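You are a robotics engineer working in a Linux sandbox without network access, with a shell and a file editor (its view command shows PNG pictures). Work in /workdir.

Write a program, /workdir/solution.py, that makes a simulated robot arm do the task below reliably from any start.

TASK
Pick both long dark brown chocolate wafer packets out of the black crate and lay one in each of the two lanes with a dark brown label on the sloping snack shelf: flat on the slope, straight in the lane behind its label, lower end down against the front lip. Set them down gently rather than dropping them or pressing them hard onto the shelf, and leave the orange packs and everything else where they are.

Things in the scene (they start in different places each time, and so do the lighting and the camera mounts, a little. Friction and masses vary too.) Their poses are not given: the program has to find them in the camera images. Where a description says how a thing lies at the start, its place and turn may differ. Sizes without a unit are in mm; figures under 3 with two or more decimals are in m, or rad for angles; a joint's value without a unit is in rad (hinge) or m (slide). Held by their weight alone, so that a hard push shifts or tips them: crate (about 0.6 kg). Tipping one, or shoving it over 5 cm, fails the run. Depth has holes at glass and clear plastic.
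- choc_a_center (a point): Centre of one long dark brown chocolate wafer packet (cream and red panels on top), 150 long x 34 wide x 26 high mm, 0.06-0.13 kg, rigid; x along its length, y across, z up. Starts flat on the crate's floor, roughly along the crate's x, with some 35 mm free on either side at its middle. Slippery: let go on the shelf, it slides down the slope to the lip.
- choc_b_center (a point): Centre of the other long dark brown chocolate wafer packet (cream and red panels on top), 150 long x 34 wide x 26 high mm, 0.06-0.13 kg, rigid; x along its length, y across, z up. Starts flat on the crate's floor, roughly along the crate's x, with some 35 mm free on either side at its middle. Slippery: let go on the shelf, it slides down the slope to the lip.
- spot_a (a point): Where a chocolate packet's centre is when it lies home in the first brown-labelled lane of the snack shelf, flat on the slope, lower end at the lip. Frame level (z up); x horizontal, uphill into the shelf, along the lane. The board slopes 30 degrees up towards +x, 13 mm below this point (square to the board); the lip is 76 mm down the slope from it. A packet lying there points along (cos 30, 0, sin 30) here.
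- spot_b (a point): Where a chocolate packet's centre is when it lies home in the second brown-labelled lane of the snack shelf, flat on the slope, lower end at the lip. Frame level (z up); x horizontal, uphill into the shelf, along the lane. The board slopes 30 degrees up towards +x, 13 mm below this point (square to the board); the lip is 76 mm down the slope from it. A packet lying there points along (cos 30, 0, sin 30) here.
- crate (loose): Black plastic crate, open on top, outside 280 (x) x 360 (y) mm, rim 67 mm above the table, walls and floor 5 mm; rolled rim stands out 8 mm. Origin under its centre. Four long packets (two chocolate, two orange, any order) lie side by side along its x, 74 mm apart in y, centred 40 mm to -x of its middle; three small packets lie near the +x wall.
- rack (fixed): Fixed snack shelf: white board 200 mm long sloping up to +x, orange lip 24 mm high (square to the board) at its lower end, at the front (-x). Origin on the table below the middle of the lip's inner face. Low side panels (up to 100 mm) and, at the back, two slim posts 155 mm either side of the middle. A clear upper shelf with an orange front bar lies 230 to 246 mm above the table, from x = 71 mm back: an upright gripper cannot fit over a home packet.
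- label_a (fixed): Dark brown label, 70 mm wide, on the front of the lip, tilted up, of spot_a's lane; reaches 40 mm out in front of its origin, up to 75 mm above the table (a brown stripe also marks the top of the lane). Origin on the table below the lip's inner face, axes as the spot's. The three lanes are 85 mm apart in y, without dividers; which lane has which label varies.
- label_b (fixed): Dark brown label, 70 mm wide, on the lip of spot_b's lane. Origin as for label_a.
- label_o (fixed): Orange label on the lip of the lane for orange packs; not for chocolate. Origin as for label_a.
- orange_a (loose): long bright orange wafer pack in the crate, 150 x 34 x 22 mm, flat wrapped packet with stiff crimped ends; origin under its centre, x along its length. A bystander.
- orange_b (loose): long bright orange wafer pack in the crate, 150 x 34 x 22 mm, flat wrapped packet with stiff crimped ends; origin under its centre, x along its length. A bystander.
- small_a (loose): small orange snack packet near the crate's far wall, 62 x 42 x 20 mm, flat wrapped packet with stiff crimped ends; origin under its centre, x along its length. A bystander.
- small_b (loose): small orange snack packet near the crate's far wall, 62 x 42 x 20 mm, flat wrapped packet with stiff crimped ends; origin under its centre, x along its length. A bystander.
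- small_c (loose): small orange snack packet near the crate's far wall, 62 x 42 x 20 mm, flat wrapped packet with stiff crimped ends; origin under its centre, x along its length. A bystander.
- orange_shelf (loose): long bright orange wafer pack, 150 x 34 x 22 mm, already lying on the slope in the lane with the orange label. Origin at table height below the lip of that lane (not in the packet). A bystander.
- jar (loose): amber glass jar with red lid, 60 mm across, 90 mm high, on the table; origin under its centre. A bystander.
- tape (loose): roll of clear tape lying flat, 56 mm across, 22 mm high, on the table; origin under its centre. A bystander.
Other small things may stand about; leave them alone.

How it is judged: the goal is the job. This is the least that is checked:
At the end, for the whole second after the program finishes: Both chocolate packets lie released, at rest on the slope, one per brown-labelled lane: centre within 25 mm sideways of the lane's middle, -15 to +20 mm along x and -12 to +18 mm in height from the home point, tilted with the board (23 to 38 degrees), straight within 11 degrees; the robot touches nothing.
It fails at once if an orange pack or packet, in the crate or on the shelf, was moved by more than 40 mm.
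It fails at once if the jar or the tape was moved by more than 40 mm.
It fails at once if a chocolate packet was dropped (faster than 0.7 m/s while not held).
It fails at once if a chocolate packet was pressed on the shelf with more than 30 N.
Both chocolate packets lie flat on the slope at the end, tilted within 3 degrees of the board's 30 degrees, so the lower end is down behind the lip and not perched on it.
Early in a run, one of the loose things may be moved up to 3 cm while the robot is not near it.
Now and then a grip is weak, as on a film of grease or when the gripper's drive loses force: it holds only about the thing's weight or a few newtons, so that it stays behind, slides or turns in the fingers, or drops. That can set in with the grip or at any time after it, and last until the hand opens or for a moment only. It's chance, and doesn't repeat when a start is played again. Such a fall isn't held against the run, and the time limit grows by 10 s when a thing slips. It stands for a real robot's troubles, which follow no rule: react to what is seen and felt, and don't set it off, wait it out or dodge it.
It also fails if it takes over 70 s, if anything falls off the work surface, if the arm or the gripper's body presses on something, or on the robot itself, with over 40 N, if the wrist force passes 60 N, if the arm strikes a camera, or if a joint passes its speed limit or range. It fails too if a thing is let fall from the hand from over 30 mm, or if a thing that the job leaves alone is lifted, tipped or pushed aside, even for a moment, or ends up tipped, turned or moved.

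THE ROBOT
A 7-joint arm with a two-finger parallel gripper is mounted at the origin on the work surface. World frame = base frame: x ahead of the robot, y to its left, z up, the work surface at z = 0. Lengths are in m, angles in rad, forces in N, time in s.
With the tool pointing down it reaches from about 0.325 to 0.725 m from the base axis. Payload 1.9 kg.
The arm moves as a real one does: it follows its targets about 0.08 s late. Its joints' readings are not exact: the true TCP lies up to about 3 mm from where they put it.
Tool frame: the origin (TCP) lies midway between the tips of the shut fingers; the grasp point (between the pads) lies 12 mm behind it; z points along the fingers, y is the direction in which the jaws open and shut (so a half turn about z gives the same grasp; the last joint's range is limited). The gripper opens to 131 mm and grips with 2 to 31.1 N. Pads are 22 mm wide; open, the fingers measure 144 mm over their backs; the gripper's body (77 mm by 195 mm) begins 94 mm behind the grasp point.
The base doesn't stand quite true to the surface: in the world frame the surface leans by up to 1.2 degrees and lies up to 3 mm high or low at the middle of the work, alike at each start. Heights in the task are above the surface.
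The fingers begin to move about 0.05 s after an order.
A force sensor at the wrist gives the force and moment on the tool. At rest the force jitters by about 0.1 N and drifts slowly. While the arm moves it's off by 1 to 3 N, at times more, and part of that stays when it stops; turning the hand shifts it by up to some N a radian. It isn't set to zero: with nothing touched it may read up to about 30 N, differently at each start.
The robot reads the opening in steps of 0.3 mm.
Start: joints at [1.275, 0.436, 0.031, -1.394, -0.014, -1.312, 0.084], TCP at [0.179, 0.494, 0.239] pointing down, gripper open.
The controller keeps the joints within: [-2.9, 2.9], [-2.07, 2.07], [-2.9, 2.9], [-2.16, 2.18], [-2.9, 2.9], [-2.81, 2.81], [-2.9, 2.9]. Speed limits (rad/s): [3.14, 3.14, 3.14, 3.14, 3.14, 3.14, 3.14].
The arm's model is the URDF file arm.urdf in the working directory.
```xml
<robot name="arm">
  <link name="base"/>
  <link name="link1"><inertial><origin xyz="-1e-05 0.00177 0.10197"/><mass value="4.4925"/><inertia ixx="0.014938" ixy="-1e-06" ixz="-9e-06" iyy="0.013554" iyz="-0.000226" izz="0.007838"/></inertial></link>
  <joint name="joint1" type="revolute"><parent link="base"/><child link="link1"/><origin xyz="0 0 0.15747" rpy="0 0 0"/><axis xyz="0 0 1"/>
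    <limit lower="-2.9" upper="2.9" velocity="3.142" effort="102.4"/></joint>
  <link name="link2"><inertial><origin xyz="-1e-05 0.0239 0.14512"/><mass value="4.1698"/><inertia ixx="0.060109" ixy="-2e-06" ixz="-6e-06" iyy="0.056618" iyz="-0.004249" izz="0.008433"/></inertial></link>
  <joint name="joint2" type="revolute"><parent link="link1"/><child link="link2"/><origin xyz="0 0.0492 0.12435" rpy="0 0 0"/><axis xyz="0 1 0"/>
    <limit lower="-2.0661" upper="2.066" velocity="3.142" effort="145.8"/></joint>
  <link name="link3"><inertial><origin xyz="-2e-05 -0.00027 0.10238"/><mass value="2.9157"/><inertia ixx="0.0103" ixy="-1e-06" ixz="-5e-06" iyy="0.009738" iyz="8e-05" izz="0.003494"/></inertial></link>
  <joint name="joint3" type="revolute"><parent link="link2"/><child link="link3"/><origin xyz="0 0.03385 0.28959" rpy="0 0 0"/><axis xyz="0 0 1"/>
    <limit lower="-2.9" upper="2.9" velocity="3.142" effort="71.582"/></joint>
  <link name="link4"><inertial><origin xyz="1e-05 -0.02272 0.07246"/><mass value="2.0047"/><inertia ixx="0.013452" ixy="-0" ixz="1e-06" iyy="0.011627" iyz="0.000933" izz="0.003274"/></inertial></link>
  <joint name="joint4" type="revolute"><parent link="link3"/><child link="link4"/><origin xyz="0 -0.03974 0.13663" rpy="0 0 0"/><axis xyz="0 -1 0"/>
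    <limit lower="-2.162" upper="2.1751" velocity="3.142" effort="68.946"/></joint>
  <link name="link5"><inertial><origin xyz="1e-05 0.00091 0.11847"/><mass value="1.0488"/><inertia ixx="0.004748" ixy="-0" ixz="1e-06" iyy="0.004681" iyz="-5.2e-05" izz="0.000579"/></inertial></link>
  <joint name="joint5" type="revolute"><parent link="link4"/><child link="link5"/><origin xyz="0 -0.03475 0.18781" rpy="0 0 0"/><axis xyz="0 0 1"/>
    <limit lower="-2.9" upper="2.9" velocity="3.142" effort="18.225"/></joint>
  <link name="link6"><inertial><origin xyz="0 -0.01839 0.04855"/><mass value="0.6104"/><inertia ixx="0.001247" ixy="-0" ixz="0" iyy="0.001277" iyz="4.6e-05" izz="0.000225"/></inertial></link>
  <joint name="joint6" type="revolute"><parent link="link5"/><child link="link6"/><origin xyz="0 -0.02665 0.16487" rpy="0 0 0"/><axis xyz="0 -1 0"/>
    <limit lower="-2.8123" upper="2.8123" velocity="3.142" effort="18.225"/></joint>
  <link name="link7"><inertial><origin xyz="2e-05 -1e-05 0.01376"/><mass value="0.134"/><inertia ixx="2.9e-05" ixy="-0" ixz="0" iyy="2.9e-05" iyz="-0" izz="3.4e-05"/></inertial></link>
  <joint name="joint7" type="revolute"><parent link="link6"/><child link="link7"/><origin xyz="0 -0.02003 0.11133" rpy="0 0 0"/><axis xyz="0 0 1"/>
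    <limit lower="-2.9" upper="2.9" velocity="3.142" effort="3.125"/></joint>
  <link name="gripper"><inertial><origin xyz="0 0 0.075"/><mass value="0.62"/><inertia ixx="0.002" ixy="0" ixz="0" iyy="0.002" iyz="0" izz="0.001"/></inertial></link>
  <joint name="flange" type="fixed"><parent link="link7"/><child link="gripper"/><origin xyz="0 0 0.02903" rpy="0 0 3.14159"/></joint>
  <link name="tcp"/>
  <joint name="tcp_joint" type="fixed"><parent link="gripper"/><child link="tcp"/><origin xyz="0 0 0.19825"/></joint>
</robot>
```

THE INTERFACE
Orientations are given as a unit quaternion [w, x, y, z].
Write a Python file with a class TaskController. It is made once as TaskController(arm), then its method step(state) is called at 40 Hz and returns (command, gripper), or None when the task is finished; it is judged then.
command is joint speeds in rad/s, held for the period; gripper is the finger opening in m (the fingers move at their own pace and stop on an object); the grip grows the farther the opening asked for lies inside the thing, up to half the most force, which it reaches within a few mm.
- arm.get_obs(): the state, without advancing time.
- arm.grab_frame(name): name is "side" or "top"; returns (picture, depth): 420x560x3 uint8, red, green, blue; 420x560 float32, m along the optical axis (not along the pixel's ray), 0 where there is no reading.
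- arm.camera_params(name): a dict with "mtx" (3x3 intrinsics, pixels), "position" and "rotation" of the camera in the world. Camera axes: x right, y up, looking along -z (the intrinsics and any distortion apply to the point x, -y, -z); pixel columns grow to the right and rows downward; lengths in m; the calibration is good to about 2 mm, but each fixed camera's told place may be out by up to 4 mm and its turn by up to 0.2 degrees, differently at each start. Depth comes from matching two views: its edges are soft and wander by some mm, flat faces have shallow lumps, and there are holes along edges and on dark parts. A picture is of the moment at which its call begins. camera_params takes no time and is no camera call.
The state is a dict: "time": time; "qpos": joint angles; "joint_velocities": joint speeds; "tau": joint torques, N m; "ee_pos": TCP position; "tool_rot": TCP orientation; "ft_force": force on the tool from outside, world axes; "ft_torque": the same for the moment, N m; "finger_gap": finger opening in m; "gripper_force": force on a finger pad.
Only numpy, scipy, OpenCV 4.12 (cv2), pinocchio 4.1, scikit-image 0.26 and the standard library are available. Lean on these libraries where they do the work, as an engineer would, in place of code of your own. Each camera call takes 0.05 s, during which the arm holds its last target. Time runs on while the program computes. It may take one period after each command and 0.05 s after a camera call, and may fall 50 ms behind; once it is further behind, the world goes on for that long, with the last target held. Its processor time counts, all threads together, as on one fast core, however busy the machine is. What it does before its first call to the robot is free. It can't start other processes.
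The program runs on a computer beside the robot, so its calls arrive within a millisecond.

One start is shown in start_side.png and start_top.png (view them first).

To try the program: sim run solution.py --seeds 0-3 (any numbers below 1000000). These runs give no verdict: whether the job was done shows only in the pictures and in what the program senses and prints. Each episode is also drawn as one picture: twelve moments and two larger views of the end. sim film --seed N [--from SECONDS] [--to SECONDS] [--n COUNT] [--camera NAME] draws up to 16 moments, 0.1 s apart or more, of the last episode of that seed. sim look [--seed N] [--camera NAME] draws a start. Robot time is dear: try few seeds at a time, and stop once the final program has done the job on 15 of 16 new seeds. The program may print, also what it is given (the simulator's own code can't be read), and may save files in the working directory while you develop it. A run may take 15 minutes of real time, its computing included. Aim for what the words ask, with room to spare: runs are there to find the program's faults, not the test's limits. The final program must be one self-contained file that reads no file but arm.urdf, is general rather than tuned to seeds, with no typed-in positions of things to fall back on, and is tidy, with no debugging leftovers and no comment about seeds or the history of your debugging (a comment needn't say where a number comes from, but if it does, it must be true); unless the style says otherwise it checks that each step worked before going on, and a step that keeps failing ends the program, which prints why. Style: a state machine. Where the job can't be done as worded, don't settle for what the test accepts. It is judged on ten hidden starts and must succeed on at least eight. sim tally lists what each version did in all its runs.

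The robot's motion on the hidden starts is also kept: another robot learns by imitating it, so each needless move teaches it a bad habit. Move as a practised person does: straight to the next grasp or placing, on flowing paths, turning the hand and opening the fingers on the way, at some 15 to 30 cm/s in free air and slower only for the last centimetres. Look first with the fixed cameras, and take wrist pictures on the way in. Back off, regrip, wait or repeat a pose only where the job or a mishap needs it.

View /workdir/start_side.png

View /workdir/start_top.png

```bash
cd /workdir; ls -la; sim --help; sim run --help; sim look --help; sim film --help; nproc; python -c "import matplotlib; print('mpl')"; cat arm.urdf | head -50
```

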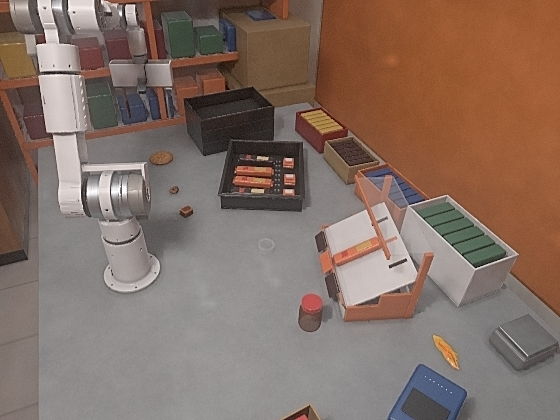

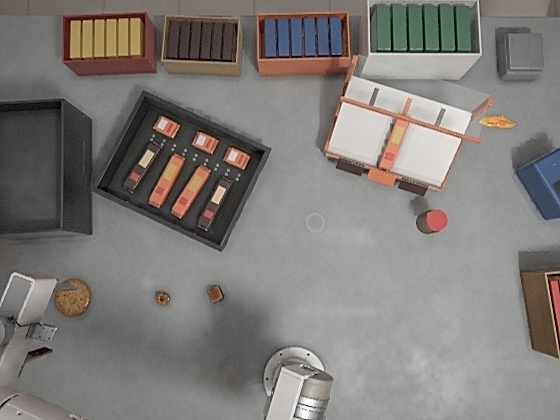

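```text
total 692
drwxr-xr-x  3 agent agent   4096 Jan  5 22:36 .
drwxr-xr-x 23 root  root    4096 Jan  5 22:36 ..
-rw-r--r--  1 agent agent   3476 Jan  1  1970 arm.urdf
drwxr-xr-x  2 agent agent   4096 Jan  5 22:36 pics
-rw-r--r--  1 agent agent 349352 Jan  1  1970 start_side.png
-rw-r--r--  1 agent agent 339116 Jan  1  1970 start_top.png
usage: sim [-h] {run,look,film,tally} ...

positional arguments:
  {run,look,film,tally}

options:
  -h, --help            show this help message and exit
usage: sim run [-h] [--seeds SEEDS] [--film] program

positional arguments:
  program

options:
  -h, --help     show this help message and exit
  --seeds SEEDS
  --film
usage: sim look [-h] [--seed SEED] [--camera CAMERA]

options:
  -h, --help       show this help message and exit
  --seed SEED
  --camera CAMERA
usage: sim film [-h] [--seed SEED] [--from START] [--to STOP] [--n N]
                [--camera CAMERA]

options:
  -h, --help       show this help message and exit
  --seed SEED
  --from START
  --to STOP
  --n N
  --camera CAMERA
4
<robot name="arm">
  <link name="base"/>
  <link name="link1"><inertial><origin xyz="-1e-05 0.00177 0.10197"/><mass value="4.4925"/><inertia ixx="0.014938" ixy="-1e-06" ixz="-9e-06" iyy="0.013554" iyz="-0.000226" izz="0.007838"/></inertial></link>
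  <joint name="joint1" type="revolute"><parent link="base"/><child link="link1"/><origin xyz="0 0 0.15747" rpy="0 0 0"/><axis xyz="0 0 1"/>
    <limit lower="-2.9" upper="2.9" velocity="3.142" effort="102.4"/></joint>
  <link name="link2"><inertial><origin xyz="-1e-05 0.0239 0.14512"/><mass value="4.1698"/><inertia ixx="0.060109" ixy="-2e-06" ixz="-6e-06" iyy="0.056618" iyz="-0.004249" izz="0.008433"/></inertial></link>
  <joint name="joint2" type="revolute"><parent link="link1"/><child link="link2"/><origin xyz="0 0.0492 0.12435" rpy="0 0 0"/><axis xyz="0 1 0"/>
    <limit lower="-2.0661" upper="2.066" velocity="3.142" effort="145.8"/></joint>
  <link name="link3"><inertial><origin xyz="-2e-05 -0.00027 0.10238"/><mass value="2.9157"/><inertia ixx="0.0103" ixy="-1e-06" ixz="-5e-06" iyy="0.009738" iyz="8e-05" izz="0.003494"/></inertial></link>
  <joint name="joint3" type="revolute"><parent link="link2"/><child link="link3"/><origin xyz="0 0.03385 0.28959" rpy="0 0 0"/><axis xyz="0 0 1"/>
    <limit lower="-2.9" upper="2.9" velocity="3.142" effort="71.582"/></joint>
  <link name="link4"><inertial><origin xyz="1e-05 -0.02272 0.07246"/><mass value="2.0047"/><inertia ixx="0.013452" ixy="-0" ixz="1e-06" iyy="0.011627" iyz="0.000933" izz="0.003274"/></inertial></link>
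  <joint name="joint4" type="revolute"><parent link="link3"/><child link="link4"/><origin xyz="0 -0.03974 0.13663" rpy="0 0 0"/><axis xyz="0 -1 0"/>
    <limit lower="-2.162" upper="2.1751" velocity="3.142" effort="68.946"/></joint>
  <link name="link5"><inertial><origin xyz="1e-05 0.00091 0.11847"/><mass value="1.0488"/><inertia ixx="0.004748" ixy="-0" ixz="1e-06" iyy="0.004681" iyz="-5.2e-05" izz="0.000579"/></inertial></link>
  <joint name="joint5" type="revolute"><parent link="link4"/><child link="link5"/><origin xyz="0 -0.03475 0.18781" rpy="0 0 0"/><axis xyz="0 0 1"/>
    <limit lower="-2.9" upper="2.9" velocity="3.142" effort="18.225"/></joint>
  <link name="link6"><inertial><origin xyz="0 -0.01839 0.04855"/><mass value="0.6104"/><inertia ixx="0.001247" ixy="-0" ixz="0" iyy="0.001277" iyz="4.6e-05" izz="0.000225"/></inertial></link>
  <joint name="joint6" type="revolute"><parent link="link5"/><child link="link6"/><origin xyz="0 -0.02665 0.16487" rpy="0 0 0"/><axis xyz="0 -1 0"/>
    <limit lower="-2.8123" upper="2.8123" velocity="3.142" effort="18.225"/></joint>
  <link name="link7"><inertial><origin xyz="2e-05 -1e-05 0.01376"/><mass value="0.134"/><inertia ixx="2.9e-05" ixy="-0" ixz="0" iyy="2.9e-05" iyz="-0" izz="3.4e-05"/></inertial></link>
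  <joint name="joint7" type="revolute"><parent link="link6"/><child link="link7"/><origin xyz="0 -0.02003 0.11133" rpy="0 0 0"/><axis xyz="0 0 1"/>
    <limit lower="-2.9" upper="2.9" velocity="3.142" effort="3.125"/></joint>
  <link name="gripper"><inertial><origin xyz="0 0 0.075"/><mass value="0.62"/><inertia ixx="0.002" ixy="0" ixz="0" iyy="0.002" iyz="0" izz="0.001"/></inertial></link>
  <joint name="flange" type="fixed"><parent link="link7"/><child link="gripper"/><origin xyz="0 0 0.02903" rpy="0 0 3.14159"/></joint>
  <link name="tcp"/>
  <joint name="tcp_joint" type="fixed"><parent link="gripper"/><child link="tcp"/><origin xyz="0 0 0.19825"/></joint>
</robot>
Traceback (most recent call last):
  File "<string>", line 1, in <module>
    import matplotlib; print('mpl')
    ^^^^^^^^^^^^^^^^^
ModuleNotFoundError: No module named 'matplotlib'
```

```bash
cd /workdir; mkdir -p data; cat > cap.py <<'E'
import numpy as np, pickle, os, time
class TaskController:
    def __init__(s, arm): s.arm=arm
    def step(s, st):
        d={'st':st}
        for n in('top','side'):
            d[n]=[s.arm.grab_frame(n) for _ in range(3)]; d[n+'_p']=s.arm.camera_params(n)
        k=abs(hash(tuple(np.ravel(d['top_p']['position']))))%100000
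        pickle.dump(d,open(f'/workdir/data/c{k}.pkl','wb')); print('saved',k, s.arm.get_obs()['time'])
        return None
E
sim run cap.py --seeds 0-11; ls data pics
```

```text
seed 0: ran (1.6 s)
  peaks (forces smoothed over 0.04 s; joint_speed as a share of its limit): {'wrist_N': 0.04, 'joint_speed': 0.0}
  printed:
    saved 78374 0.3
seed 1: ran (1.6 s)
  peaks (forces smoothed over 0.04 s; joint_speed as a share of its limit): {'wrist_N': 0.04, 'joint_speed': 0.0}
  printed:
    saved 86982 0.3
seed 2: ran (1.6 s)
  peaks (forces smoothed over 0.04 s; joint_speed as a share of its limit): {'wrist_N': 0.04, 'joint_speed': 0.0}
  printed:
    saved 6034 0.3
seed 3: ran (1.6 s)
  peaks (forces smoothed over 0.04 s; joint_speed as a share of its limit): {'wrist_N': 0.04, 'joint_speed': 0.0}
  printed:
    saved 61960 0.3
seed 4: ran (1.6 s)
  peaks (forces smoothed over 0.04 s; joint_speed as a share of its limit): {'wrist_N': 0.04, 'joint_speed': 0.0}
  printed:
    saved 96747 0.3
seed 5: ran (1.6 s)
  peaks (forces smoothed over 0.04 s; joint_speed as a share of its limit): {'wrist_N': 0.04, 'joint_speed': 0.0}
  printed:
    saved 60055 0.3
seed 6: ran (1.6 s)
  peaks (forces smoothed over 0.04 s; joint_speed as a share of its limit): {'wrist_N': 0.04, 'joint_speed': 0.0}
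  printed:
    saved 60338 0.3
seed 7: ran (1.6 s)
  peaks (forces smoothed over 0.04 s; joint_speed as a share of its limit): {'wrist_N': 0.04, 'joint_speed': 0.0}
  printed:
    saved 3287 0.3
seed 8: ran (1.6 s)
  peaks (forces smoothed over 0.04 s; joint_speed as a share of its limit): {'wrist_N': 0.04, 'joint_speed': 0.0}
  printed:
    saved 34871 0.3
seed 9: ran (1.6 s)
  peaks (forces smoothed over 0.04 s; joint_speed as a share of its limit): {'wrist_N': 0.04, 'joint_speed': 0.0}
  printed:
    saved 19084 0.3
seed 10: ran (1.6 s)
  peaks (forces smoothed over 0.04 s; joint_speed as a share of its limit): {'wrist_N': 0.04, 'joint_speed': 0.0}
  printed:
    saved 57772 0.3
seed 11: ran (1.6 s)
  peaks (forces smoothed over 0.04 s; joint_speed as a share of its limit): {'wrist_N': 0.04, 'joint_speed': 0.0}
  printed:
    saved 79611 0.3
12 run
data:
c19084.pkl
c3287.pkl
c34871.pkl
c57772.pkl
c60055.pkl
c60338.pkl
c6034.pkl
c61960.pkl
c78374.pkl
c79611.pkl
c86982.pkl
c96747.pkl

pics:
```

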